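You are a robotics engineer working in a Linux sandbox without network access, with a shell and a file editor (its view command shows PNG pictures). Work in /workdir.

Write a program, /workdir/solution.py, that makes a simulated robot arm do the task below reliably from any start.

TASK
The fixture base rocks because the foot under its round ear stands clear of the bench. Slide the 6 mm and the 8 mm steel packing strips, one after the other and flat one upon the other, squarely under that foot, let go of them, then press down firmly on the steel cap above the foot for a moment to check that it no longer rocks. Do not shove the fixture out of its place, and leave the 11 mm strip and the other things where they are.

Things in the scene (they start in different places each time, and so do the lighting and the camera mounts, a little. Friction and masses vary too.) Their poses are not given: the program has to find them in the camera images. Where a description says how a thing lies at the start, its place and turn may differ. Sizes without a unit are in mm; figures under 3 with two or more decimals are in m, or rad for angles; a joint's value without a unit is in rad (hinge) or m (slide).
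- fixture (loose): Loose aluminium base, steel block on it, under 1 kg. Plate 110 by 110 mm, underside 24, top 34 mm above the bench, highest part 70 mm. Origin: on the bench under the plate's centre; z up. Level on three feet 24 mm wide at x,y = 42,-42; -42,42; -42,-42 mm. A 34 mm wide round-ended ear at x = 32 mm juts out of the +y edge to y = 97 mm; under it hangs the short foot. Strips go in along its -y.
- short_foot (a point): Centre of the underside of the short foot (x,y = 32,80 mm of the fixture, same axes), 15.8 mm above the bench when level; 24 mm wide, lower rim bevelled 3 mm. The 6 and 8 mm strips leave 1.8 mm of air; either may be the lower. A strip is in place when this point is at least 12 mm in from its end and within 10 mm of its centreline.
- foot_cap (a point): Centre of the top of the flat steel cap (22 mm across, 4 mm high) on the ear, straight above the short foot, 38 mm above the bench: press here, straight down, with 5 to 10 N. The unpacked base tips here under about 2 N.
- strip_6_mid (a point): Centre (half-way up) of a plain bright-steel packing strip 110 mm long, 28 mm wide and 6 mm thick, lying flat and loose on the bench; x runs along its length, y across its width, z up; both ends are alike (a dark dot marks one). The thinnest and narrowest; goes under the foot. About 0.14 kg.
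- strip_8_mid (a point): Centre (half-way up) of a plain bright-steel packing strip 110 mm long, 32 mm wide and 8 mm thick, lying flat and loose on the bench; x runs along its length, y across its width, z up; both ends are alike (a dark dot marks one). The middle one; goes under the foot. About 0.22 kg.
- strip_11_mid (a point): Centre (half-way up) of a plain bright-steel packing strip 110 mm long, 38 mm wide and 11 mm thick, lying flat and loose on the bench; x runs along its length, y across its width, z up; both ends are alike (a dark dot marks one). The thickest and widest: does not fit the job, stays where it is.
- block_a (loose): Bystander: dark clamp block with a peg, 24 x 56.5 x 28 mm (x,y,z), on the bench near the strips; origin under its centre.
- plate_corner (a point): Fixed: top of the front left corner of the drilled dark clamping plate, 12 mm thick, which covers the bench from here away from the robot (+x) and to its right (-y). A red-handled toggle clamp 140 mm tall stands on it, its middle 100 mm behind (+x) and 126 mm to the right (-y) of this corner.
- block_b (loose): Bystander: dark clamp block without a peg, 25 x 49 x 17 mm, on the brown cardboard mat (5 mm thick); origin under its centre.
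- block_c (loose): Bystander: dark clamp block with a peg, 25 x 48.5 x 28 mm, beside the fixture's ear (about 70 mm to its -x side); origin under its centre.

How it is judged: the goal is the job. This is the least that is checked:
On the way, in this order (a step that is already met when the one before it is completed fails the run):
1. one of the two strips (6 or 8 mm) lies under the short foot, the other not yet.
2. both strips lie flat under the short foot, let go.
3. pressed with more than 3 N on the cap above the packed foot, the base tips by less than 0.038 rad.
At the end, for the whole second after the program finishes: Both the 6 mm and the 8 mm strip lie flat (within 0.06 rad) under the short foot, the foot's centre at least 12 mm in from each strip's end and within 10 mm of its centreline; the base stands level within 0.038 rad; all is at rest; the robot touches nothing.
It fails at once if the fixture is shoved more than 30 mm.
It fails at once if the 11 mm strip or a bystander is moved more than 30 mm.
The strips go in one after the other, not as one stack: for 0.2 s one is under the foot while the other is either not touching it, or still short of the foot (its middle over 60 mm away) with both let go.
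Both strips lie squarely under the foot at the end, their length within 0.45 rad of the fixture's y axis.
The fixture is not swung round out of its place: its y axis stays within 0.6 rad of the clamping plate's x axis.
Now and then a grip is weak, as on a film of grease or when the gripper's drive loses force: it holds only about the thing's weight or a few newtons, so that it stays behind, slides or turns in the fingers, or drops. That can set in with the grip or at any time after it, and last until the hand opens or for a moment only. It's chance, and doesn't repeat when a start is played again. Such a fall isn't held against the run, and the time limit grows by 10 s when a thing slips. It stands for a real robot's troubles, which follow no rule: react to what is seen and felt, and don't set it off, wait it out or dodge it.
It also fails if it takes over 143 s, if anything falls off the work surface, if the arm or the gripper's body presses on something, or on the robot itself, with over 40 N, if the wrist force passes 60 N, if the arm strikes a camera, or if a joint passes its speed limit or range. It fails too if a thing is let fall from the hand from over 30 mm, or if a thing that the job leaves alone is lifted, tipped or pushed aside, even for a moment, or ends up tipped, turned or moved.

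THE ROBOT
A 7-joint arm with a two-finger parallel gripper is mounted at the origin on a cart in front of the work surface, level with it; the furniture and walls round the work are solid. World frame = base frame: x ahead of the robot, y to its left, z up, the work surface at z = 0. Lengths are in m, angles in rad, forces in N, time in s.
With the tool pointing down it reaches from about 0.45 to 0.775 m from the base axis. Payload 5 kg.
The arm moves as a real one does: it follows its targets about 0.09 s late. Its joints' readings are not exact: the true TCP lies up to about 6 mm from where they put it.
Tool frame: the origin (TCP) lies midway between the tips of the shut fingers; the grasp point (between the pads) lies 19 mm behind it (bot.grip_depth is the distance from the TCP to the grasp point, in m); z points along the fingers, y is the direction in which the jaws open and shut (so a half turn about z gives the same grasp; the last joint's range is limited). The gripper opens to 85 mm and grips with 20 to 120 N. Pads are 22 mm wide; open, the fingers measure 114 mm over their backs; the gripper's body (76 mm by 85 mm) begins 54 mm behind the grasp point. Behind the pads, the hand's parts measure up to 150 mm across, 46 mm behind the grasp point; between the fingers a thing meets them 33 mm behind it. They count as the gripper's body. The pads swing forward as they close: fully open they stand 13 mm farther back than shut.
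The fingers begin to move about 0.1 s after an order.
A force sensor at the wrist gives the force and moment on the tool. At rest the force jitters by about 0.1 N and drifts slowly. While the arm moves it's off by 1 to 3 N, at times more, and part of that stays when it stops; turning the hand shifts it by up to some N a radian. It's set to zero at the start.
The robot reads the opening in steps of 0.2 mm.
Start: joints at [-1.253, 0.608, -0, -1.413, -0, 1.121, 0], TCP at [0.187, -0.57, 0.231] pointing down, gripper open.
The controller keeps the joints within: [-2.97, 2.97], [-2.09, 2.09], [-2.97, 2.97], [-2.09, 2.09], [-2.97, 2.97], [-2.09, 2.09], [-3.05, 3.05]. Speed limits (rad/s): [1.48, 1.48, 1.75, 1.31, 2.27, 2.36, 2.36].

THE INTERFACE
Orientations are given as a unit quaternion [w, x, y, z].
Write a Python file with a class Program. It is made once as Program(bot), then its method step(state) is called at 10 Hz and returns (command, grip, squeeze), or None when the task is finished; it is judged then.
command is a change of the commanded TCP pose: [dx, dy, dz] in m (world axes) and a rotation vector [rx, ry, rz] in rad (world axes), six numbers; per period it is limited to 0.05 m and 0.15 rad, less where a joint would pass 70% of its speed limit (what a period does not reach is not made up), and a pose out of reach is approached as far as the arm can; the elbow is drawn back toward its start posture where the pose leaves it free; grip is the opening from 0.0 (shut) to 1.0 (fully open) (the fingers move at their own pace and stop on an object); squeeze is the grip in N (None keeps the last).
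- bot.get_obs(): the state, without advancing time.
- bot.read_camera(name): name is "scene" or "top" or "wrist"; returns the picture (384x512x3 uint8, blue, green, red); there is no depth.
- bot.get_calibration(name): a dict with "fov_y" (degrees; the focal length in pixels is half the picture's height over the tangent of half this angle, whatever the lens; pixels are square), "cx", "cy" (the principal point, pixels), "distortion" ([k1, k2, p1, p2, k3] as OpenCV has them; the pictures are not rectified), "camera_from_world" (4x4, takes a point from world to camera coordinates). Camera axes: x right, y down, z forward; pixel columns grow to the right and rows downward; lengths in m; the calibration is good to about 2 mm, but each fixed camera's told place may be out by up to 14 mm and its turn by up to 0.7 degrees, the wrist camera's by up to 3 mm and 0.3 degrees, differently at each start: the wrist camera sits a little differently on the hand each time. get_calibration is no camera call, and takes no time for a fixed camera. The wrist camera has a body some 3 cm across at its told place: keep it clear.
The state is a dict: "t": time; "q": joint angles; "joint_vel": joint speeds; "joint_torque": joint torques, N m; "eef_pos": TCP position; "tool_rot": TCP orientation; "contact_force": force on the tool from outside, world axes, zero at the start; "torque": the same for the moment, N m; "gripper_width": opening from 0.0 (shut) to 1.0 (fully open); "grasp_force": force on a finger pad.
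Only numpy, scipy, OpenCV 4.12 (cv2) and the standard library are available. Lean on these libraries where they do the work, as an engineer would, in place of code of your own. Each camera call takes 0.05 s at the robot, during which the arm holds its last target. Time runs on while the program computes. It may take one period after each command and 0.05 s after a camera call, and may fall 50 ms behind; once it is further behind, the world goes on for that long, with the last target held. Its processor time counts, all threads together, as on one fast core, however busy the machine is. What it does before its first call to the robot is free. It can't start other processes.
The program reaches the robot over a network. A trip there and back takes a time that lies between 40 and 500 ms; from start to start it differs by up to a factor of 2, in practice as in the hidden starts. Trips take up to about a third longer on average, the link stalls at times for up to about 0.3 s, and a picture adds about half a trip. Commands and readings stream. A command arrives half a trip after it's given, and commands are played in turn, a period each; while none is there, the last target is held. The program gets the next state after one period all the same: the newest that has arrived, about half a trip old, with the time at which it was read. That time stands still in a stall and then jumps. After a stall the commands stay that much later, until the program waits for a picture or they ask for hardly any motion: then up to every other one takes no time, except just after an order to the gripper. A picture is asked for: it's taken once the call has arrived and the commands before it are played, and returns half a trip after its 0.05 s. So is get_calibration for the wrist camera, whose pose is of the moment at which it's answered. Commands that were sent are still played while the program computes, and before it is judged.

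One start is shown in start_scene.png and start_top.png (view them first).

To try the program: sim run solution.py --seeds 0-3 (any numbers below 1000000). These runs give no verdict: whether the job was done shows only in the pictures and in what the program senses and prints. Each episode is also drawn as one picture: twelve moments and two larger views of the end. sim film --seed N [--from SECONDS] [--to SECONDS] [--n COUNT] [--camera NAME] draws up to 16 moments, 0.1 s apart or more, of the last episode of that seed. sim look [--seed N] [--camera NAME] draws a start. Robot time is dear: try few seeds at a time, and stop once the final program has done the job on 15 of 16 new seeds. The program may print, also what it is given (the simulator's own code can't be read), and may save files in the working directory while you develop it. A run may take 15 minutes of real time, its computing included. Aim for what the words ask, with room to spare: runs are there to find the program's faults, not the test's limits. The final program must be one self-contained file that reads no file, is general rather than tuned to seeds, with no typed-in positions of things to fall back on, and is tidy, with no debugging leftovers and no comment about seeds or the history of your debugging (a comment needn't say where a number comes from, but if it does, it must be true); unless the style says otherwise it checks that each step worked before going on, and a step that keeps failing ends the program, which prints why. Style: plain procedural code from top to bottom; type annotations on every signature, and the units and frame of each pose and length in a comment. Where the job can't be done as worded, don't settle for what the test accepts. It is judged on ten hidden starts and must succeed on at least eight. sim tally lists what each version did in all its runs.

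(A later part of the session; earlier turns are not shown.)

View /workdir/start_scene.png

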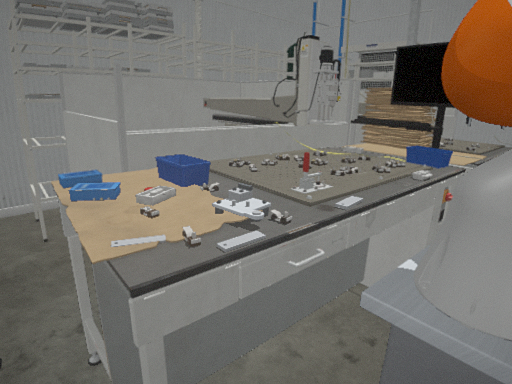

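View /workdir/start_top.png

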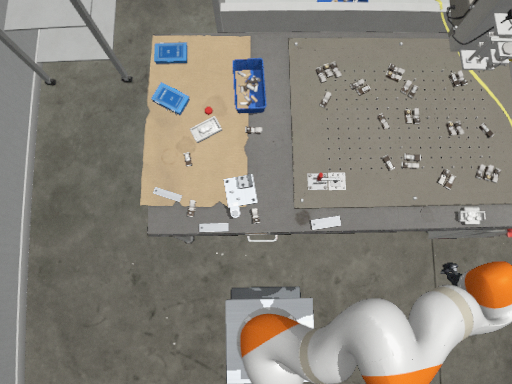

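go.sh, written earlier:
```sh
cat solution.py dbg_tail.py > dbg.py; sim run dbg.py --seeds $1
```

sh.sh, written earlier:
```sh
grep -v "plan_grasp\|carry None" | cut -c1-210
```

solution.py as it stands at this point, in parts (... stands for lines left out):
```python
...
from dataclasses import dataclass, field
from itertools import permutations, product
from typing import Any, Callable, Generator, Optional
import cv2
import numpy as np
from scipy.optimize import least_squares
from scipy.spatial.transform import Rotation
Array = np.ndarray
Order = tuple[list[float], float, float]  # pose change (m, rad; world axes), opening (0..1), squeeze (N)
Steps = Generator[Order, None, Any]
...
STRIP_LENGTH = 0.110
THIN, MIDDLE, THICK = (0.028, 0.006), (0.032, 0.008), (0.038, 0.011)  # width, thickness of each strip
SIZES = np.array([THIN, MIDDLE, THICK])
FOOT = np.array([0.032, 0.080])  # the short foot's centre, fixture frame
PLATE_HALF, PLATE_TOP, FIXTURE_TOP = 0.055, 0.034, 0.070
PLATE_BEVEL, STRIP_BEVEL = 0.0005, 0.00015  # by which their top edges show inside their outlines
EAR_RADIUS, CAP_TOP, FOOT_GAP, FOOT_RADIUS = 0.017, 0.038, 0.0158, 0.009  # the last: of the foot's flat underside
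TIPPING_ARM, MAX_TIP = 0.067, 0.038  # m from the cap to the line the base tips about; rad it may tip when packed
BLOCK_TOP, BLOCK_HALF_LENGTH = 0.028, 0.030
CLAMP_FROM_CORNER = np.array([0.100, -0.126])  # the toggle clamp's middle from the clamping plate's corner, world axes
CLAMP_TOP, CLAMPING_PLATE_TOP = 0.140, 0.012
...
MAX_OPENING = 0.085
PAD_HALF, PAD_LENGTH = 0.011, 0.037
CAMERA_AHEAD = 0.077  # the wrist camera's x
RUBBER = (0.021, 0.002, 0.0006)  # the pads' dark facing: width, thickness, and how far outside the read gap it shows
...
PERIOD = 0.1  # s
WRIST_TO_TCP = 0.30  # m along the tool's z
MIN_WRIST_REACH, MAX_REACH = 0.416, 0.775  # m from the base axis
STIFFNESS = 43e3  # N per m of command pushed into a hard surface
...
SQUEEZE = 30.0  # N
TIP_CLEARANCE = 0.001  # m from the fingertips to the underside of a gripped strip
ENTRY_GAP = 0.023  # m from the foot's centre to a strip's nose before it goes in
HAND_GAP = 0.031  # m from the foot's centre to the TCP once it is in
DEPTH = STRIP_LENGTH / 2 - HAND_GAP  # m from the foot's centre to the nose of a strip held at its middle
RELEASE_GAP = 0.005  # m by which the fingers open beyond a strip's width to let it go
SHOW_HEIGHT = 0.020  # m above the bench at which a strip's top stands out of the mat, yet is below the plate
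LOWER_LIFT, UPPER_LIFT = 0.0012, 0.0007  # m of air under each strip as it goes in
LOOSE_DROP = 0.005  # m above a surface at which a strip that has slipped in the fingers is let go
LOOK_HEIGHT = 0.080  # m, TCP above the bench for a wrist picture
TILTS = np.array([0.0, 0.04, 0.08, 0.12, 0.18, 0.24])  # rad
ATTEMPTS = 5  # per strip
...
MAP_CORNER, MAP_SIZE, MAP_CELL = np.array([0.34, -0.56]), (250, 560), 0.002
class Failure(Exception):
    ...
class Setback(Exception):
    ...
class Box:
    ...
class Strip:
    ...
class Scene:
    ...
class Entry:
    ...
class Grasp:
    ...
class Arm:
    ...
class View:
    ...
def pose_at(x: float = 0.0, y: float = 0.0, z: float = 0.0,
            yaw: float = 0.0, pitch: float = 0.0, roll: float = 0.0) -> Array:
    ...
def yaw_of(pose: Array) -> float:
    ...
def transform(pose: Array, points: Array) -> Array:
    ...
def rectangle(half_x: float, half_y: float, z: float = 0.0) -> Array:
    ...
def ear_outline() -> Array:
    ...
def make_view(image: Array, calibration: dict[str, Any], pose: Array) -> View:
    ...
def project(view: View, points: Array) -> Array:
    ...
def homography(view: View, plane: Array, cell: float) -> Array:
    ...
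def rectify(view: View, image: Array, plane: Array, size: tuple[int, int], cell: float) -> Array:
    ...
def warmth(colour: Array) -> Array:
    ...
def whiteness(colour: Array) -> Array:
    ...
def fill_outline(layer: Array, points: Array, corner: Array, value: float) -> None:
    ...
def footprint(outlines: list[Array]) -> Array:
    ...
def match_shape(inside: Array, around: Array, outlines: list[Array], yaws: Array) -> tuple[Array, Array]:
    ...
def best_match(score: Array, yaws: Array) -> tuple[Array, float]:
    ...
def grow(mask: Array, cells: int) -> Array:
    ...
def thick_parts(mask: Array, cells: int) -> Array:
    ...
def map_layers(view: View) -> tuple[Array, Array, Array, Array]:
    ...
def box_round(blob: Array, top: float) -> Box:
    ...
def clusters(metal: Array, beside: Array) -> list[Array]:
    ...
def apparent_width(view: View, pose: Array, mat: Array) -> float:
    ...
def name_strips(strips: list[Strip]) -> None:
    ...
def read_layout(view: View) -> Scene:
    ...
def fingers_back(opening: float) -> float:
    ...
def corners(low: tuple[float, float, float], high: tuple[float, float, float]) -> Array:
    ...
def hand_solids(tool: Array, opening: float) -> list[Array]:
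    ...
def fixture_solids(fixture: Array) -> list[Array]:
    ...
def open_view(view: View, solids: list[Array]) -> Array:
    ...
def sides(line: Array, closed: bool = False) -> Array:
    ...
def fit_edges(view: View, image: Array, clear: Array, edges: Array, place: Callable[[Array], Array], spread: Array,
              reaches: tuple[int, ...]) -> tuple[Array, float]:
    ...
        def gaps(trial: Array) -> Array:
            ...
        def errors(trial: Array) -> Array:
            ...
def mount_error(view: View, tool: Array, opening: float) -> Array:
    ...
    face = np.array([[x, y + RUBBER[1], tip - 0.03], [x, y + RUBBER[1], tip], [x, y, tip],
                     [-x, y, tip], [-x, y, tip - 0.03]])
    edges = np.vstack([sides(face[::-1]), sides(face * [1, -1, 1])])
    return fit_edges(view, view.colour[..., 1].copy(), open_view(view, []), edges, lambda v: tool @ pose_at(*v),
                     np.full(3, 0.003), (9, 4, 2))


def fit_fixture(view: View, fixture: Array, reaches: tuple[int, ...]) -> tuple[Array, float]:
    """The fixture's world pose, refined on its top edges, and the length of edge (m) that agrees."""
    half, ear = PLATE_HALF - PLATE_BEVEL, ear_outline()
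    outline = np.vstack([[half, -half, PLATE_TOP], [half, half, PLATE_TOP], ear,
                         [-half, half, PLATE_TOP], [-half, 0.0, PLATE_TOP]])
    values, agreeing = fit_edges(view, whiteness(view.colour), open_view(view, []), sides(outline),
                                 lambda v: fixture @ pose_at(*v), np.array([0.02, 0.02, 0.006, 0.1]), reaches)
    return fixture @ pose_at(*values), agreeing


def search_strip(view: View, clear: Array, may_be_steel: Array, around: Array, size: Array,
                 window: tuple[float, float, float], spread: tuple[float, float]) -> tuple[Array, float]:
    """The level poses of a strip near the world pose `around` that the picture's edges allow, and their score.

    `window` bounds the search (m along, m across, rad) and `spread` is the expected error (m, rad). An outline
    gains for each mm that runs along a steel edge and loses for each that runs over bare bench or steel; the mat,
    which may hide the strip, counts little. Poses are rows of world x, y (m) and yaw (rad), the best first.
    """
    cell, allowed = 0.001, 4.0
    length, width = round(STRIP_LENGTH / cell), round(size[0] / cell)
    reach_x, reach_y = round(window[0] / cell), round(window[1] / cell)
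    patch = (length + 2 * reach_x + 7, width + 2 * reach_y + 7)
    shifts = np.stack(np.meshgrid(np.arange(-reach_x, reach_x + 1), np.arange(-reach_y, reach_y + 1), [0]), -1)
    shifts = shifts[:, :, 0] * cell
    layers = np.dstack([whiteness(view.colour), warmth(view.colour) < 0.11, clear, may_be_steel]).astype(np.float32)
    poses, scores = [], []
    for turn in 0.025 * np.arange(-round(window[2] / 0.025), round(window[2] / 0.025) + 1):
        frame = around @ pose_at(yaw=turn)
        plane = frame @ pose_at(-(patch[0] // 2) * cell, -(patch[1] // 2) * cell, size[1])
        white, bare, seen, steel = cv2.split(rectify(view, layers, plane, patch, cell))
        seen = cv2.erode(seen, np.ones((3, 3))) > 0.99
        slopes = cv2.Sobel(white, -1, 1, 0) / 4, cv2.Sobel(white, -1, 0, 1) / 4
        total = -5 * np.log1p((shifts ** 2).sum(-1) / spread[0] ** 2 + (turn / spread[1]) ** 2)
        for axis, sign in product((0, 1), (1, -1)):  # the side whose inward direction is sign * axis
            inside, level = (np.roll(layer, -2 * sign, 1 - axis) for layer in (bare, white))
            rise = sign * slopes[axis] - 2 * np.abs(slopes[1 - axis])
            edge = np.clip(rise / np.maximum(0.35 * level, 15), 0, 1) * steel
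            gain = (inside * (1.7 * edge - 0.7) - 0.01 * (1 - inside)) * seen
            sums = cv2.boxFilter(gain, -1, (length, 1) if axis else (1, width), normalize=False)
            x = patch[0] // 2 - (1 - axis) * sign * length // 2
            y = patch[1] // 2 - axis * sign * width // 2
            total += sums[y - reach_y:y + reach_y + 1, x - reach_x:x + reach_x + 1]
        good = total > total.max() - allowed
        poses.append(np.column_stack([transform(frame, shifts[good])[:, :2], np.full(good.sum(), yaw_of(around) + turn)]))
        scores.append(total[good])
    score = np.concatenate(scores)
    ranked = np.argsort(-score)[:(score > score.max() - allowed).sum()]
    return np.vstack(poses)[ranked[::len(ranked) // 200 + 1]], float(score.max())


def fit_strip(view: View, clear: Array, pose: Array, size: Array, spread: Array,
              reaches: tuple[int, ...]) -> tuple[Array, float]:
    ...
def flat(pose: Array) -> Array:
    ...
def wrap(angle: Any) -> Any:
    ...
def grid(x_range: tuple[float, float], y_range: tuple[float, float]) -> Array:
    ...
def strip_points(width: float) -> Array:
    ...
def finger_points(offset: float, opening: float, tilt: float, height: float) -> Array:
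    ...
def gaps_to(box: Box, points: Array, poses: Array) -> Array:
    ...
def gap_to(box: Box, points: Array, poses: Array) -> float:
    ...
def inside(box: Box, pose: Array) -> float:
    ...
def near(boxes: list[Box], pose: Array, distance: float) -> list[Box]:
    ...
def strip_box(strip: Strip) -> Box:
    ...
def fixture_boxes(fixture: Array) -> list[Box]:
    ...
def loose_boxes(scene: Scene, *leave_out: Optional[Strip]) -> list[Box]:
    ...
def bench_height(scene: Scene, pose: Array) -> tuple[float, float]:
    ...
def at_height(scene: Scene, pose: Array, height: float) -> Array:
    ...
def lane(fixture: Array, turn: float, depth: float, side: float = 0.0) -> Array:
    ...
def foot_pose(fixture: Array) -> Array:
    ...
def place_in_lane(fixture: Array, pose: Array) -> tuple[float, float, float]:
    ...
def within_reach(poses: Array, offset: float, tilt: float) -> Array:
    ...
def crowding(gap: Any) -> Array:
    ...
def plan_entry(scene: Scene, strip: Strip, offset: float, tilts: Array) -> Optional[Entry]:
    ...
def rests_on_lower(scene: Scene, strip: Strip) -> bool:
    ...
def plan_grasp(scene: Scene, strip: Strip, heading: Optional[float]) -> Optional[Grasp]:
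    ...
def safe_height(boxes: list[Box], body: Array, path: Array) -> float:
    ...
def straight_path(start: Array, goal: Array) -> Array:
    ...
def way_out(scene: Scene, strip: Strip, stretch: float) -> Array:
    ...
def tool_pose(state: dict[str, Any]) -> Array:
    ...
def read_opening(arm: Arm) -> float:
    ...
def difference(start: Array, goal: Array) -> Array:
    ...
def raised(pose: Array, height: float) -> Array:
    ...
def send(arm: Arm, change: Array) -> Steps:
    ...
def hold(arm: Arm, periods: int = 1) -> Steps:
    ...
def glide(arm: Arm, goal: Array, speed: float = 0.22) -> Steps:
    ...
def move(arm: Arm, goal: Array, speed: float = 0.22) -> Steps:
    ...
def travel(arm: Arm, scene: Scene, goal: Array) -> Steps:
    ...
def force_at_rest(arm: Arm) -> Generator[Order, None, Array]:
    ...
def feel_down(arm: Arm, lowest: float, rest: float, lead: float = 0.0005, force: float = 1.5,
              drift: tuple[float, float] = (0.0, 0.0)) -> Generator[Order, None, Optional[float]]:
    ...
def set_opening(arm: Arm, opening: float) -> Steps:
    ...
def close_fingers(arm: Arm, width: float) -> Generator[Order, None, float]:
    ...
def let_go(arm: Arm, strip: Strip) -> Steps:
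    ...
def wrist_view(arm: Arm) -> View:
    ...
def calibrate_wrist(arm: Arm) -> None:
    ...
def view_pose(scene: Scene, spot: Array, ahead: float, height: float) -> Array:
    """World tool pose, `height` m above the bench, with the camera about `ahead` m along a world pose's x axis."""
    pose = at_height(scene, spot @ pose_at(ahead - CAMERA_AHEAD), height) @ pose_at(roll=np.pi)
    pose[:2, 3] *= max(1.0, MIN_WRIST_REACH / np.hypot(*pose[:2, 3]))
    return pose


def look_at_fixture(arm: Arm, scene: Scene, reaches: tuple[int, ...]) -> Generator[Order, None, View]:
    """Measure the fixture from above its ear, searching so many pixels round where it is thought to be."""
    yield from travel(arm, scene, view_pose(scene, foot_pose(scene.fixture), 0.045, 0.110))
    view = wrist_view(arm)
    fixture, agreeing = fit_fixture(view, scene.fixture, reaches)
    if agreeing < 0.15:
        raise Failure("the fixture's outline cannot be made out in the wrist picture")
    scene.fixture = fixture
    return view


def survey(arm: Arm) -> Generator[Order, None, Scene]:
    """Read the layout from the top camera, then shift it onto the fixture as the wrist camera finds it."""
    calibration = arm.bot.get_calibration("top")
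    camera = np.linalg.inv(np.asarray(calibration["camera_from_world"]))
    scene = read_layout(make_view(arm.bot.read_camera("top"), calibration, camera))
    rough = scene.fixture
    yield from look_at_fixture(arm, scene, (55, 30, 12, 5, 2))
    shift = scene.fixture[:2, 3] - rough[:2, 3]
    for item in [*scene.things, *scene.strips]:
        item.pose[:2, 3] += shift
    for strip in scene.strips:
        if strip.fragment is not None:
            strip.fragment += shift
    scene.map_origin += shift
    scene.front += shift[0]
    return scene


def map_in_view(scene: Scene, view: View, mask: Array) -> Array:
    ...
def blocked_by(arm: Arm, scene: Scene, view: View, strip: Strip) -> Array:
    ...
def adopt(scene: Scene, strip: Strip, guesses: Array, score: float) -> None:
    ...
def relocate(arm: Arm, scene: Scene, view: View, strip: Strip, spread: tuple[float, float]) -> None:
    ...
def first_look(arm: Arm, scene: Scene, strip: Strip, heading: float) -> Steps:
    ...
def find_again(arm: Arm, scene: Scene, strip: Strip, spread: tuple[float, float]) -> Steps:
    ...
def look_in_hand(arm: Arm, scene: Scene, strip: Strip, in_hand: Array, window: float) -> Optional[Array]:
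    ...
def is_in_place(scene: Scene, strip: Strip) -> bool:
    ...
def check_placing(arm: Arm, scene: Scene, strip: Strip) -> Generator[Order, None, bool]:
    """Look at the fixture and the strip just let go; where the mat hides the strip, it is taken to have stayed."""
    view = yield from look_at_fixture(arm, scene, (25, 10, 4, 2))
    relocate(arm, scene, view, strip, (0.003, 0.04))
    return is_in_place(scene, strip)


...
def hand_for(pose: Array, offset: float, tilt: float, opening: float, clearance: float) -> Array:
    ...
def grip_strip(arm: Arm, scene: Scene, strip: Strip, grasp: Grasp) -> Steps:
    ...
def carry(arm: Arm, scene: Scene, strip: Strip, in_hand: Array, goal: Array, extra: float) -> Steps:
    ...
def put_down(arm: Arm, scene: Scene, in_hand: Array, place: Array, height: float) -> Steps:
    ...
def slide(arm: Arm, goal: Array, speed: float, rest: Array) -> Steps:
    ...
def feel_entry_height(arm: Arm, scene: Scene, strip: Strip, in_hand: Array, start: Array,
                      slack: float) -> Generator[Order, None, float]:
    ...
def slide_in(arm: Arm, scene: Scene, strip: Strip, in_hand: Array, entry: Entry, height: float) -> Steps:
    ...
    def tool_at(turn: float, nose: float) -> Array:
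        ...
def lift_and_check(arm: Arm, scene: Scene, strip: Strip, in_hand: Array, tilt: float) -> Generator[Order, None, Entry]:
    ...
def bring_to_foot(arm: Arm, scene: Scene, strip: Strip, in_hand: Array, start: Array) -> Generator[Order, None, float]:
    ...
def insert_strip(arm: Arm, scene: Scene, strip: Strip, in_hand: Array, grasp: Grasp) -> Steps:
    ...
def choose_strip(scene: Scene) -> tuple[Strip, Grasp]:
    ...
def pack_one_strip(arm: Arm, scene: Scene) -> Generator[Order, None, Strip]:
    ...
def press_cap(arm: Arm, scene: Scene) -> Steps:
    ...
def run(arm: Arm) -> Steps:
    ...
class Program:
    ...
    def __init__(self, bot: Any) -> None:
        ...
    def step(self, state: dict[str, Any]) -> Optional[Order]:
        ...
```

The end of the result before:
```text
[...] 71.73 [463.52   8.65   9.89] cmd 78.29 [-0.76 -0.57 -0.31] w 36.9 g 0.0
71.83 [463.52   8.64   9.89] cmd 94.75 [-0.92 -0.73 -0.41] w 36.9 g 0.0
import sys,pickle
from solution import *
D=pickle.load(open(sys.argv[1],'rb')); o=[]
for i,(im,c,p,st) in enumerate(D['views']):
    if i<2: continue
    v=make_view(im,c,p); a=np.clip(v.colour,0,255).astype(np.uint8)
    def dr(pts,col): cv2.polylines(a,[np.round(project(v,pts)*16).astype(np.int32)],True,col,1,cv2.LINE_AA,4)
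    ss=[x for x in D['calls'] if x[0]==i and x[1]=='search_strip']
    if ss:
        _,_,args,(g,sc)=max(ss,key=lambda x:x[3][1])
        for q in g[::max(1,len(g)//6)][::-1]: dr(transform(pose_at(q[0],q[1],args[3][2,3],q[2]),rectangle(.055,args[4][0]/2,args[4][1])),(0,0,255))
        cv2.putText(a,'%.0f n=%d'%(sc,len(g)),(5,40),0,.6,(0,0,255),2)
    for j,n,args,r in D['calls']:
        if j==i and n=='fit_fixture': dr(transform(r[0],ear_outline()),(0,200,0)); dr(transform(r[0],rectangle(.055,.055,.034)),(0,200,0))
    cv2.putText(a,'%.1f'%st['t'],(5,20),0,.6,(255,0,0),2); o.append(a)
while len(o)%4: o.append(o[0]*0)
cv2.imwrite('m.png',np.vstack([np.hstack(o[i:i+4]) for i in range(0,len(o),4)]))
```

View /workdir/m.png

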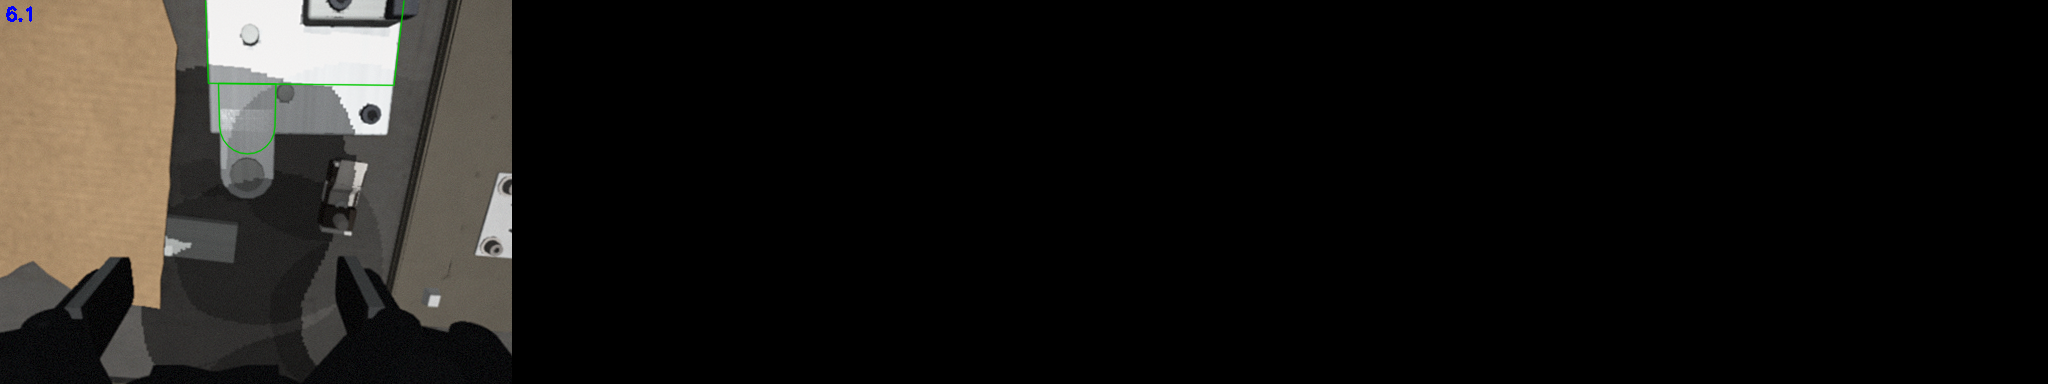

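```bash
cd /workdir && cat > e.py <<'EOF'
exec(open('ed.py').read())
cut('def fit_fixture(','def search_strip(','''def search_fixture(view: View, around: Array) -> Array:
    """The world pose near `around` at which the fixture's outline runs along the most edges, faint or strong."""
    cell, window = 0.001, 0.045  # m
    corner, size = np.array([-0.060, -0.020]), np.array([120, 122])  # m in the fixture frame; cells
    shape = np.zeros(size[::-1], np.float32)
    for line in (rectangle(PLATE_HALF, PLATE_HALF), ear_outline()):
        cv2.fillPoly(shape, [np.round((line[:, :2] - corner) / cell).astype(np.int32)], 1.0)
    outline, brightness = np.dstack(np.gradient(shape)), np.log(view.colour[..., 0].clip(0) + 10)
    best, best_score = around, -np.inf
    for turn in np.arange(-0.15, 0.16, 0.03):
        frame = around @ pose_at(yaw=turn)
        patch = rectify(view, brightness, frame @ pose_at(*(corner - window), PLATE_TOP),
                        tuple(size + 2 * round(window / cell)), cell)
        slope = np.dstack(np.gradient(cv2.GaussianBlur(patch, (0, 0), 1.0)))
        slope /= np.maximum(np.linalg.norm(slope, axis=2, keepdims=True), 0.1)
        _, score, _, spot = cv2.minMaxLoc(cv2.matchTemplate(slope, outline, cv2.TM_CCORR))
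        if score > best_score:
            best, best_score = frame @ pose_at(*(np.array(spot) * cell - window)), score
    return best


def fit_fixture(view: View, around: Array) -> tuple[Array, float]:
    """The fixture's world pose, fitted to its top edges near the world pose `around`, and the edge (m) that agrees."""
    fixture, half = search_fixture(view, around), PLATE_HALF - PLATE_BEVEL
    outline = np.vstack([[half, -half, PLATE_TOP], [half, half, PLATE_TOP], ear_outline(),
                         [-half, half, PLATE_TOP], [-half, 0.0, PLATE_TOP]])
    values, agreeing = fit_edges(view, whiteness(view.colour), open_view(view, []), sides(outline),
                                 lambda v: fixture @ pose_at(*v), np.array([0.02, 0.02, 0.006, 0.1]), (9, 5, 2))
    return fixture @ pose_at(*values), agreeing


''')
rep('def look_at_fixture(arm: Arm, scene: Scene, reaches: tuple[int, ...])','def look_at_fixture(arm: Arm, scene: Scene)')
rep('"""Measure the fixture from above its ear, searching so many pixels round where it is thought to be."""','"""Measure the fixture from above its ear; returns the picture."""')
rep('fit_fixture(view, scene.fixture, reaches)','fit_fixture(view, scene.fixture)')
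rep('look_at_fixture(arm, scene, (55, 30, 12, 5, 2))','look_at_fixture(arm, scene)')
rep('look_at_fixture(arm, scene, (25, 10, 4, 2))','look_at_fixture(arm, scene)')
done()
EOF
python3 e.py; cat > t9.py <<'EOF'
import glob,pickle,time
from solution import *
np.set_printoptions(precision=4,suppress=True)
for f in sorted(glob.glob('d/r_*.pkl')):
    D=pickle.load(open(f,'rb'))
    for j,n,args,r in D.get('calls',[]):
        if n=='fit_fixture':
            v=make_view(*D['views'][j][:3]); t=time.time(); p,a=fit_fixture(v,args[1]); t=time.time()-t
            print(f[-12:],j,'from rough',(p[:3,3]-args[1][:3,3])*1000,round(yaw_of(p)-yaw_of(args[1]),3),'vs old',(p[:3,3]-r[0][:3,3])*1000,round(a,3),round(r[1],3),round(t,3))
EOF
python3 t9.py
```

```text
086_2923.pkl 2 from rough [31.6464  7.0028  1.2632] -0.033 vs old [31.4538 -3.5989  1.4094] 0.085 0.278 0.079
973_3101.pkl 2 from rough [1.0264 9.9739 3.1482] -0.03 vs old [-0.0042  0.0001 -0.0046] 0.278 0.278 0.074
464_3157.pkl 2 from rough [1.0243 9.9779 3.1729] -0.03 vs old [-0.      0.0021 -0.0036] 0.277 0.277 0.072
464_3157.pkl 6 from rough [-0.0608  0.3441 -0.1622] -0.003 vs old [-0.0002 -0.0009 -0.0025] 0.274 0.274 0.085
464_3157.pkl 10 from rough [-0.0441 -0.1216  0.1695] -0.0 vs old [ 0.0004 -0.0003  0.0057] 0.25 0.25 0.074
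718_3242.pkl 2 from rough [-14.4505 -11.1955   4.1825] -0.062 vs old [ 0.0003 -0.0012 -0.0005] 0.303 0.303 0.066
718_3242.pkl 7 from rough [ 0.1754  0.5949 -0.2691] -0.0 vs old [-0.0002  0.0004  0.0024] 0.284 0.284 0.068
718_3242.pkl 13 from rough [ 0.0125 -0.125   0.0336] -0.0 vs old [ 0.0005 -0.0014 -0.0007] 0.271 0.271 0.065
718_3242.pkl 14 from rough [-0.0432  0.1138  0.0295] 0.001 vs old [-0.001  -0.0003 -0.003 ] 0.272 0.271 0.067
720_3239.pkl 2 from rough [-5.8131 -2.7178  2.9455] -0.051 vs old [-0.0006 -0.0009 -0.0006] 0.296 0.296 0.073
720_3239.pkl 6 from rough [-0.0483  0.2573 -0.2935] -0.002 vs old [ 0.0003 -0.0008 -0.0039] 0.27 0.27 0.07
720_3240.pkl 2 from rough [ 12.7475 -22.0616   2.4297] -0.025 vs old [ 0.0004 -0.0085 -0.0112] 0.294 0.294 0.092
720_3240.pkl 6 from rough [-0.004   0.0041 -0.0797] -0.001 vs old [ 0.0015 -0.0047 -0.0066] 0.271 0.272 0.087
914_3474.pkl 2 from rough [-5.7925 -2.7724  2.9759] -0.052 vs old [0.0003 0.0007 0.0008] 0.296 0.296 0.069
914_3474.pkl 6 from rough [-0.0933  0.3182 -0.3037] -0.002 vs old [0.0003 0.0008 0.0031] 0.27 0.27 0.07
914_3474.pkl 10 from rough [-0.016   0.058  -0.0364] -0.001 vs old [-0.001   0.0001 -0.0038] 0.263 0.263 0.067
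914_3474.pkl 11 from rough [ 0.0033 -0.099   0.0571] 0.0 vs old [ 0.0019 -0.0002  0.0006] 0.264 0.264 0.068
914_3475.pkl 2 from rough [ 12.765  -22.0139   2.4655] -0.024 vs old [-0.     -0.001  -0.0008] 0.294 0.294 0.066
914_3475.pkl 6 from rough [ 0.0203  0.0413 -0.0743] -0.002 vs old [-0.0013  0.0022  0.0016] 0.274 0.273 0.067
914_3475.pkl 10 from rough [ 0.0493 -0.0698 -0.0718] -0.001 vs old [-0.0001 -0.0005 -0.0022] 0.267 0.267 0.068
914_3475.pkl 11 from rough [-0.1571  0.5153  0.0123] 0.0 vs old [-0.0017  0.0041  0.0018] 0.268 0.268 0.066
797_3559.pkl 2 from rough [ 4.0307 13.1292  3.0802] -0.021 vs old [-0.0002  0.     -0.0014] 0.265 0.265 0.077
797_3559.pkl 6 from rough [ 0.131   0.9618 -0.0784] 0.001 vs old [-0.0003  0.0002  0.0002] 0.267 0.267 0.079
797_3559.pkl 10 from rough [-0.0291  0.1909 -0.0207] -0.001 vs old [-0.0002 -0.0001 -0.0069] 0.258 0.258 0.095
797_3559.pkl 11 from rough [ 0.0741 -0.1939  0.0099] -0.0 vs old [ 0.0004 -0.0006 -0.0035] 0.259 0.259 0.1
797_3561.pkl 2 from rough [17.5704  1.5991  3.0881] -0.038 vs old [ 0.0021 -0.002  -0.0031] 0.259 0.259 0.097
797_3561.pkl 6 from rough [-0.2524  0.3759 -0.0155] 0.002 vs old [0.0024 0.0003 0.0019] 0.294 0.294 0.093
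797_3561.pkl 10 from rough [ 0.2019 -0.0616  0.1113] -0.001 vs old [-0.028   0.0009 -0.0045] 0.288 0.291 0.089
797_3561.pkl 11 from rough [-0.46    0.1507 -0.1799] 0.0 vs old [-0.0598 -0.0017 -0.0164] 0.292 0.293 0.086
798_3557.pkl 2 from rough [-0.2086  4.3105  3.3672] -0.037 vs old [0.0008 0.0015 0.002 ] 0.289 0.289 0.085
798_3557.pkl 6 from rough [ 0.0233  0.2723 -0.0444] 0.0 vs old [-0.0001  0.0002  0.0002] 0.287 0.287 0.082
798_3557.pkl 10 from rough [-0.1306 -0.0075  0.0814] -0.001 vs old [-0.     -0.0003 -0.0002] 0.279 0.279 0.081
798_3557.pkl 11 from rough [-0.0233  0.1213 -0.0332] 0.0 vs old [ 0.0001 -0.0002 -0.0026] 0.279 0.279 0.086
798_3558.pkl 2 from rough [-8.4337 -4.3825  3.5745] -0.012 vs old [-29.4391  -2.0744  -0.034 ] 0.296 0.105 0.088
```

```bash
cd /workdir && cat > t10.py <<'EOF'
import glob,pickle,time
from solution import *
D=pickle.load(open(glob.glob('d/r_*086_2923.pkl')[0],'rb'))
j,n,args,r=[c for c in D['calls'] if c[1]=='fit_fixture'][0]
v=make_view(*D['views'][j][:3]); a=v.colour.clip(0,255).astype(np.uint8)
for p,col in ((args[1],(255,0,0)),(search_fixture(v,args[1]),(0,0,255)),(r[0],(0,200,0))):
    for pts in (ear_outline(),rectangle(.055,.055,.034)): cv2.polylines(a,[np.round(project(v,transform(p,pts))).astype(np.int32)],True,col,1)
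cv2.imwrite('m.png',cv2.resize(a,None,fx=2,fy=2)); print(v.pose, args[1], D['views'][j][3]['eef_pos'])
EOF
python3 t10.py
```

View /workdir/m.png

```text
[[-7.98267374e-02 -9.51620381e-01 -2.96726040e-01  6.07851063e-01]
 [-9.96808717e-01  7.62887523e-02  2.35033507e-02  7.45252859e-02]
 [ 2.70591816e-04  2.97655300e-01 -9.54673373e-01  2.50388367e-01]
 [ 0.00000000e+00  0.00000000e+00  0.00000000e+00  1.00000000e+00]] [[ 0.07991469 -0.99680171  0.          0.64219977]
 [ 0.99680171  0.07991469  0.          0.0496087 ]
 [ 0.          0.          1.          0.        ]
 [ 0.          0.          0.          1.        ]] [0.5331177  0.09045951 0.11000071]
```

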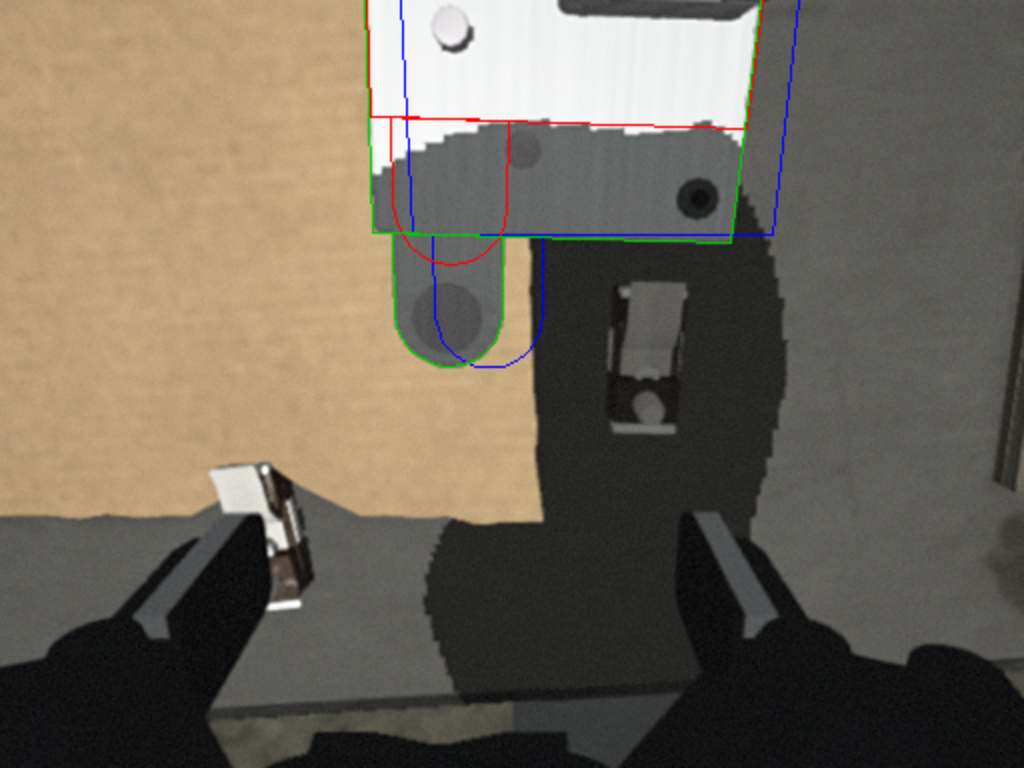

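```bash
cd /workdir && sed -i 's/np.log(view.colour\[..., 0\].clip(0) + 10)/np.log(whiteness(view.colour).clip(0) + 10)/' solution.py && python3 t9.py | awk '{print $1,$2,$(NF-2),$(NF-1),$NF}' | column -c 200; bash go.sh 7,3,33,35 | tee log.txt | bash sh.sh | grep -v "mount_err"
```

```text
seed 7: ran (82.26 s, 1.83 s of it while the program computed)
  peaks (forces smoothed over 0.04 s; joint_speed as a share of its limit): {'wrist_N': 17.23, 'joint_speed': 0.7}
  printed:
    d/r_17992197114_3747.pkl
    [6.2] fit_fixture [ 0.6828 -0.0097  0.0036] yaw 1.639 pitch -0.000 | 0.29700
    [9.6] search_strip n=7 [0.5414 0.0769 1.5258] sd [0.0018 0.0001 0.016 ] | 35.89655
    [9.6] search_strip n=1 [0.5405 0.0779 1.5258] sd [0. 0. 0.] | 120.52981
    [9.6] search_strip n=12 [0.5365 0.0781 1.5258] sd [0.0034 0.0005 0.0172] | 32.55332
    [13.3-17.1] feel_down 0.00079
    [18.1-19.2] close_fingers 0.03081
    [20.2] search_strip n=2 [0.5404 0.0779 1.5258] sd [0.     0.0005 0.    ] | 122.37437
    [20.2] look_in_hand [0.0004 0.0003 0.0073]
    [23.6] search_strip n=1 [0.5229 0.0115 0.0695] sd [0. 0. 0.] | 117.50451
    [23.6] look_in_hand [-0.0003  0.0003  0.0261]
    [26.1-30.0] feel_down 0.00390
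    [23.6-30.0] feel_entry_height 0.00369
       Entry(cost=np.float64(0.0), approach=np.float64(0.0), skew=np.float64(0.0), side=0.0, depth=np.float64(0.02840236216966583), tilt=np.float64(0.0)) h 0.004889921857596591
    [33.2] slid; force range [1.1408 1.1958 0.736 ]
    [35.5] fit_fixture [ 0.6829 -0.0093  0.0034] yaw 1.638 pitch -0.000 | 0.27900
    [35.5] search_strip n=1 [0.5732 0.0149 0.0684] sd [0. 0. 0.] | 140.21668
       lane [ 0.0013  0.0272 -0.0005] w 0.032 heights [[0.5403, 0.0739, 0.0037], [0.5229, 0.0115, 0.0037]]
    [34.4-35.5] check_placing True
    [41.6] search_strip n=2 [ 0.4137 -0.2333  1.5108] sd [0.     0.     0.0125] | 247.78545
    [41.6] search_strip n=1 [ 0.4118 -0.2331  1.5108] sd [0. 0. 0.] | 78.60275
    [41.6] search_strip n=3 [ 0.42   -0.2317  1.4858] sd [0.0001 0.0014 0.0118] | 14.80580
    [45.1-48.4] feel_down 0.00100
    [49.2-50.2] close_fingers 0.02673
    [51.2] search_strip n=2 [ 0.4138 -0.2332  1.4983] sd [0.     0.0005 0.    ] | 117.73945
    [51.2] look_in_hand [0.0005 0.0002 0.0026]
    [54.6] search_strip n=1 [0.522  0.0115 0.0682] sd [0. 0. 0.] | 112.49007
    [54.6] look_in_hand [-0.0003  0.0005 -0.0067]
    [57.0-59.2] feel_down 0.01216
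    [54.6-59.2] feel_entry_height 0.01161
       Entry(cost=np.float64(0.19321677127493997), approach=np.float64(0.0), skew=np.float64(0.0), side=np.float64(-0.0004830419281873499), depth=np.float64(0.02852257272904491), tilt=np.float64(0.0)) h 0.01230
    [63.2] slid; force range [1.1514 1.214  1.1045]
    [65.7] fit_fixture [ 0.6829 -0.0092  0.0033] yaw 1.638 pitch -0.000 | 0.28400
    [65.7] search_strip n=10 [0.5725 0.0149 0.067 ] sd [0.0001 0.0012 0.016 ] | 13.37010
       lane [ 0.0073  0.0265 -0.0001] w 0.028 heights [[0.5403, 0.0739, 0.0037], [0.5229, 0.0115, 0.0037], [0.4135, -0.2372, 0.0032]]
    [64.5-65.7] check_placing True
    [68.7-71.0] feel_down 0.04177
    [71.0-73.8] feel_down None
    pressed with 6.3 N: the cap gave 1.6 mm and then stood firm
    [65.7-78.5] press_cap None
    [79.9] fit_fixture [ 0.6831 -0.0094  0.0033] yaw 1.638 pitch -0.000 | 0.28300
    [79.9] search_strip n=46 [0.5725 0.0151 0.0745] sd [0.0009 0.0015 0.0181] | 0.00000
       lane [0.0071 0.0274 0.    ] w 0.028 heights [[0.5403, 0.0739, 0.0037], [0.5229, 0.0115, 0.0037], [0.4135, -0.2372, 0.0032]]
    [78.8-79.9] check_placing True
    done: both strips lie under the foot
seed 3: ran (77.78 s, 1.22 s of it while the program computed)
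  peaks (forces smoothed over 0.04 s; joint_speed as a share of its limit): {'wrist_N': 17.52, 'joint_speed': 0.45}
  printed:
    d/r_17992197113_3749.pkl
    [6.2] fit_fixture [0.6431 0.0594 0.0032] yaw 1.461 pitch -0.000 | 0.27800
    [8.9] search_strip n=4 [ 0.4275 -0.2204 -1.4758] sd [0.0005 0.0005 0.    ] | 258.41590
    [8.9] search_strip n=3 [ 0.4256 -0.2215 -1.4758] sd [0.0022 0.0002 0.    ] | 65.59623
    [8.9] search_strip n=6 [ 0.4325 -0.2199 -1.4758] sd [0.0038 0.0015 0.    ] | 18.64207
    [11.9-15.2] feel_down 0.00102
    [16.1-17.0] close_fingers 0.02673
    [18.1] search_strip n=3 [ 0.4272 -0.2219 -1.4758] sd [0.0004 0.0005 0.    ] | 114.63146
    [18.1] look_in_hand [0.0016 0.0011 0.0011]
    [21.8] search_strip n=1 [ 0.4885  0.1086 -0.1103] sd [0. 0. 0.] | 69.87119
    [21.8] look_in_hand [-0.0003  0.      0.001 ]
    [24.2-26.6] feel_down 0.00409
    [21.8-26.6] feel_entry_height 0.00354
       Entry(cost=np.float64(0.0), approach=np.float64(0.0), skew=np.float64(0.0), side=0.0, depth=np.float64(0.029574087334897733), tilt=np.float64(0.0)) h 0.004739232554848839
    [29.8] slid; force range [1.0195 0.9287 1.3095]
    [32.2] fit_fixture [0.6432 0.0599 0.0031] yaw 1.458 pitch -0.000 | 0.27300
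    [32.2] search_strip n=79 [ 0.5418  0.1027 -0.1101] sd [0.0015 0.0015 0.0182] | -0.90000
       lane [ 0.0026  0.0294 -0.0008] w 0.028 heights [[0.4277, -0.2168, 0.0033], [0.4896, 0.1085, 0.0035]]
    [31.1-32.2] check_placing True
    [35.1] search_strip n=2 [0.4865 0.352  1.2708] sd [0.0019 0.0006 0.    ] | 79.42504
    [35.1] search_strip n=2 [0.4885 0.3514 1.2708] sd [0.0001 0.0005 0.    ] | 259.79873
    [35.1] search_strip n=1 [0.4926 0.3511 1.2708] sd [0. 0. 0.] | 121.20715
    [38.2-41.2] feel_down 0.00113
    [42.1-43.2] close_fingers 0.03081
    [44.1] search_strip n=1 [0.4888 0.3528 1.2708] sd [0. 0. 0.] | 107.60763
    [44.1] look_in_hand [ 0.0017 -0.0002 -0.0081]
    [47.3] search_strip n=2 [ 0.4897  0.1087 -0.1123] sd [0.0005 0.0001 0.    ] | 121.98037
    [47.3] look_in_hand [ 0.0003 -0.0012 -0.0346]
    [49.3-54.6] feel_down 0.00972
    [47.3-54.6] feel_entry_height 0.00950
       Entry(cost=np.float64(0.30413445554442475), approach=np.float64(0.0), skew=np.float64(0.0), side=np.float64(-0.0007603361388610619), depth=np.float64(0.02970331935616792), tilt=np.float64(0.0)) h 0.01020
    [58.5] slid; force range [1.1217 0.8886 0.6073]
    [60.8] fit_fixture [0.6432 0.0598 0.0032] yaw 1.458 pitch -0.000 | 0.24800
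    [60.8] search_strip n=12 [ 0.5421  0.1028 -0.1127] sd [0.0018 0.0002 0.0123] | 47.74393
       lane [ 0.0108  0.0297 -0.0004] w 0.032 heights [[0.4277, -0.2168, 0.0033], [0.4896, 0.1085, 0.0035], [0.4874, 0.348, 0.004]]
    [59.7-60.8] check_placing True
    [63.9-66.8] feel_down 0.04159
    [66.8-69.6] feel_down None
    pressed with 6.8 N: the cap gave 1.6 mm and then stood firm
    [60.8-74.2] press_cap None
    [75.6] fit_fixture [0.6432 0.06   0.003 ] yaw 1.459 pitch -0.000 | 0.24900
    [75.6] search_strip n=19 [ 0.5421  0.1028 -0.1273] sd [0.0019 0.0002 0.0197] | 46.09969
       lane [ 0.0069  0.0297 -0.0006] w 0.032 heights [[0.4277, -0.2168, 0.0033], [0.4896, 0.1085, 0.0035], [0.4874, 0.348, 0.004]]
    [74.4-75.6] check_placing True
    done: both strips lie under the foot
seed 33: ran (96.36 s, 1.1 s of it while the program computed)
  peaks (forces smoothed over 0.04 s; joint_speed as a share of its limit): {'wrist_N': 17.62, 'joint_speed': 0.7}
  printed:
    d/r_17992197118_3748.pkl
    [6.2] fit_fixture [ 0.7105 -0.0001  0.0045] yaw 1.547 pitch -0.000 | 0.28300
    [9.6] search_strip n=9 [ 0.5305  0.177  -1.6658] sd [0.002  0.0006 0.0437] | 29.57667
    [9.6] search_strip n=16 [ 0.5284  0.1761 -1.6658] sd [0.0017 0.0006 0.039 ] | 28.75302
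    [9.6] search_strip n=11 [ 0.5281  0.1751 -1.5908] sd [0.0013 0.0007 0.0282] | 24.79376
    [13.4-26.5] feel_down -0.00156
    [27.4-28.9] close_fingers 0.02673
    [30.0] search_strip n=2 [ 0.5282  0.1757 -1.6852] sd [0.0001 0.0005 0.    ] | 131.84219
    [30.0] look_in_hand [-0.     -0.0004  0.0243]
    [33.4] search_strip n=2 [ 0.5532  0.0347 -0.0246] sd [0.0005 0.     0.    ] | 118.01277
    [33.4] look_in_hand [0.0001 0.0002 0.0044]
    [35.3-37.5] feel_down 0.00446
    [33.4-37.5] feel_entry_height 0.00391
       Entry(cost=np.float64(0.0), approach=np.float64(0.0), skew=np.float64(0.0), side=0.0, depth=np.float64(0.02795486475854801), tilt=np.float64(0.0)) h 0.005107514977912081
    [40.8] slid; force range [1.7626 0.8952 1.3842]
    [43.5] fit_fixture [0.7106 0.0005 0.0045] yaw 1.548 pitch -0.000 | 0.26600
    [43.5] search_strip n=5 [ 0.6042  0.0335 -0.0239] sd [0.0005 0.0005 0.01  ] | 137.08294
       lane [ 0.0041  0.0275 -0.0007] w 0.028 heights [[0.5298, 0.1806, 0.0037], [0.5533, 0.0357, 0.0039]]
    [42.2-43.5] check_placing True
    [50.0] search_strip n=2 [ 0.4226 -0.2523  1.5108] sd [0.002  0.0001 0.    ] | 80.91865
    [50.0] search_strip n=1 [ 0.4206 -0.2522  1.5108] sd [0. 0. 0.] | 258.07967
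    [50.0] search_strip n=1 [ 0.4176 -0.252   1.5108] sd [0. 0. 0.] | 80.83531
    [53.8-58.1] feel_down 0.00047
    [59.0-59.9] close_fingers 0.03081
    [61.0] search_strip n=2 [ 0.4206 -0.2522  1.5108] sd [0.     0.0005 0.    ] | 116.13005
    [61.0] look_in_hand [-0.0002 -0.0003 -0.0036]
    [65.3] search_strip n=1 [ 0.5523  0.0354 -0.0229] sd [0. 0. 0.] | 111.32433
    [65.3] look_in_hand [-0.0002 -0.0002 -0.0014]
    [68.9-71.0] feel_down 0.01013
    [65.3-71.0] feel_entry_height 0.00991
       Entry(cost=np.float64(0.28891828074151527), approach=np.float64(0.0), skew=np.float64(0.0), side=np.float64(-0.0007222957018537882), depth=np.float64(0.02783829191125304), tilt=np.float64(0.0)) h 0.01061
    [75.6] slid; force range [1.6123 1.2214 1.0906]
    [78.2] fit_fixture [0.7106 0.0003 0.0045] yaw 1.547 pitch -0.000 | 0.26100
    [78.2] search_strip n=6 [ 0.6031  0.0332 -0.023 ] sd [0.0005 0.0005 0.0118] | 148.83376
       lane [ 0.009   0.0273 -0.0007] w 0.032 heights [[0.5298, 0.1806, 0.0037], [0.5533, 0.0357, 0.0039], [0.4203, -0.2562, 0.0033]]
    [76.9-78.2] check_placing True
    [81.4-84.4] feel_down 0.04203
    [84.4-87.8] feel_down None
    pressed with 6.0 N: the cap gave 1.7 mm and then stood firm
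    [78.2-92.4] press_cap None
    [93.9] fit_fixture [0.7106 0.0004 0.0045] yaw 1.546 pitch -0.000 | 0.26200
    [93.9] search_strip n=1 [ 0.6037  0.0339 -0.0146] sd [0. 0. 0.] | 151.85608
       lane [ 0.0099  0.0272 -0.0009] w 0.032 heights [[0.5298, 0.1806, 0.0037], [0.5533, 0.0357, 0.0039], [0.4203, -0.2562, 0.0033]]
    [92.7-93.9] check_placing True
    done: both strips lie under the foot
seed 35: ran (113.06 s, 1.82 s of it while the program computed)
  peaks (forces smoothed over 0.04 s; joint_speed as a share of its limit): {'wrist_N': 19.72, 'joint_speed': 0.53}
  printed:
    d/r_17992197114_3752.pkl
    [7.6] fit_fixture [0.5477 0.0848 0.0027] yaw 1.838 pitch -0.000 | 0.28600
    [11.2] search_strip n=3 [ 0.5175  0.1866 -1.6758] sd [0.0001 0.0008 0.    ] | 31.40413
    [11.2] search_strip n=8 [ 0.5195  0.1863 -1.7008] sd [0.0005 0.0007 0.0413] | 24.97802
    [11.2] search_strip n=6 [ 0.5222  0.1839 -1.7008] sd [0.0003 0.0005 0.0204] | 24.02553
    [14.4-23.0] feel_down -0.00159
    [23.7-24.8] close_fingers 0.02673
    [25.8] search_strip n=3 [ 0.5174  0.1856 -1.6758] sd [0.0001 0.0008 0.    ] | 79.69211
    [25.8] look_in_hand [ 0.0017 -0.0007 -0.0388]
    27 s: the strip does not sit level in the fingers
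    [29.3] search_strip n=4 [ 0.5164  0.186  -1.6758] sd [0.0005 0.0005 0.    ] | 13.66427
    [32.2-39.4] feel_down -0.00161
    [40.2-41.3] close_fingers 0.02673
    42 s: the strip dropped from the fingers
    [44.3] search_strip n=4 [ 0.516   0.1865 -1.6758] sd [0.0005 0.0005 0.0108] | 14.41950
    [47.3-54.3] feel_down -0.00159
    [55.1-56.2] close_fingers 0.02673
    [57.1] search_strip n=4 [ 0.5166  0.187  -1.6696] sd [0.0001 0.0011 0.    ] | 81.16970
    [57.1] look_in_hand [ 0.0007 -0.0007 -0.0223]
    [59.9] search_strip n=2 [ 0.4008  0.1444 -0.6835] sd [0.0004 0.0003 0.    ] | 84.70883
    [59.9] look_in_hand [-0.0007 -0.0007 -0.0004]
    [62.2-66.7] feel_down 0.00365
    [59.9-66.7] feel_entry_height 0.00309
       Entry(cost=np.float64(0.9500000000000001), approach=np.float64(-0.9500000000000001), skew=np.float64(0.0), side=0.0, depth=np.float64(0.028652352963447855), tilt=np.float64(0.0)) h 0.004291573145477208
    [71.6] slid; force range [1.539  1.8532 1.9053]
    [74.0] fit_fixture [0.5477 0.0847 0.0026] yaw 1.838 pitch -0.000 | 0.29100
    [74.0] search_strip n=7 [0.4357 0.0873 0.2671] sd [0.0005 0.0005 0.016 ] | 126.31061
       lane [0.0039 0.0272 0.0008] w 0.028 heights [[0.5179, 0.1906, 0.0037], [0.5173, 0.1894, 0.0037], [0.5169, 0.19, 0.0037], [0.4015, 0.1438, 0.0031]]
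    [72.8-74.0] check_placing True
    [76.4] search_strip n=2 [0.4367 0.3179 1.1258] sd [0.0018 0.0009 0.    ] | 66.33977
    [76.4] search_strip n=1 [0.4385 0.317  1.1258] sd [0. 0. 0.] | 242.79554
    [76.4] search_strip n=2 [0.4358 0.3183 1.1258] sd [0.0032 0.0015 0.    ] | 28.12242
    [79.3-81.2] feel_down 0.00066
    [82.1-83.0] close_fingers 0.03081
    [83.9] search_strip n=1 [0.4388 0.3179 1.1258] sd [0. 0. 0.] | 144.53814
    [83.9] look_in_hand [ 0.0009 -0.0004  0.0069]
    [87.5] search_strip n=1 [ 0.402   0.1443 -0.683 ] sd [0. 0. 0.] | 119.69806
    [87.5] look_in_hand [ 0.0001 -0.0003  0.0143]
    [89.5-92.9] feel_down 0.00846
    [87.5-92.9] feel_entry_height 0.00825
       Entry(cost=np.float64(1.2702756813021152), approach=np.float64(-0.9500000000000001), skew=np.float64(0.0), side=np.float64(0.0008006892032552879), depth=np.float64(0.04287360422139644), tilt=np.float64(0
    97 s: the strip caught on something
    [99.2] search_strip n=4 [ 0.4445  0.1111 -0.6832] sd [0.0005 0.0005 0.    ] | 120.74812
    [102.1-104.0] feel_down 0.00012
    [104.7-105.7] close_fingers 0.03081
    stopped: the arm cannot reach the pose it needs
seed 3 drawn, picture: /workdir/pics/film_19_3.png
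seed 7 drawn, picture: /workdir/pics/film_19_7.png
seed 33 drawn, picture: /workdir/pics/film_19_33.png
seed 35 drawn, picture: /workdir/pics/film_19_35.png
4 run
bash: column: command not found
```

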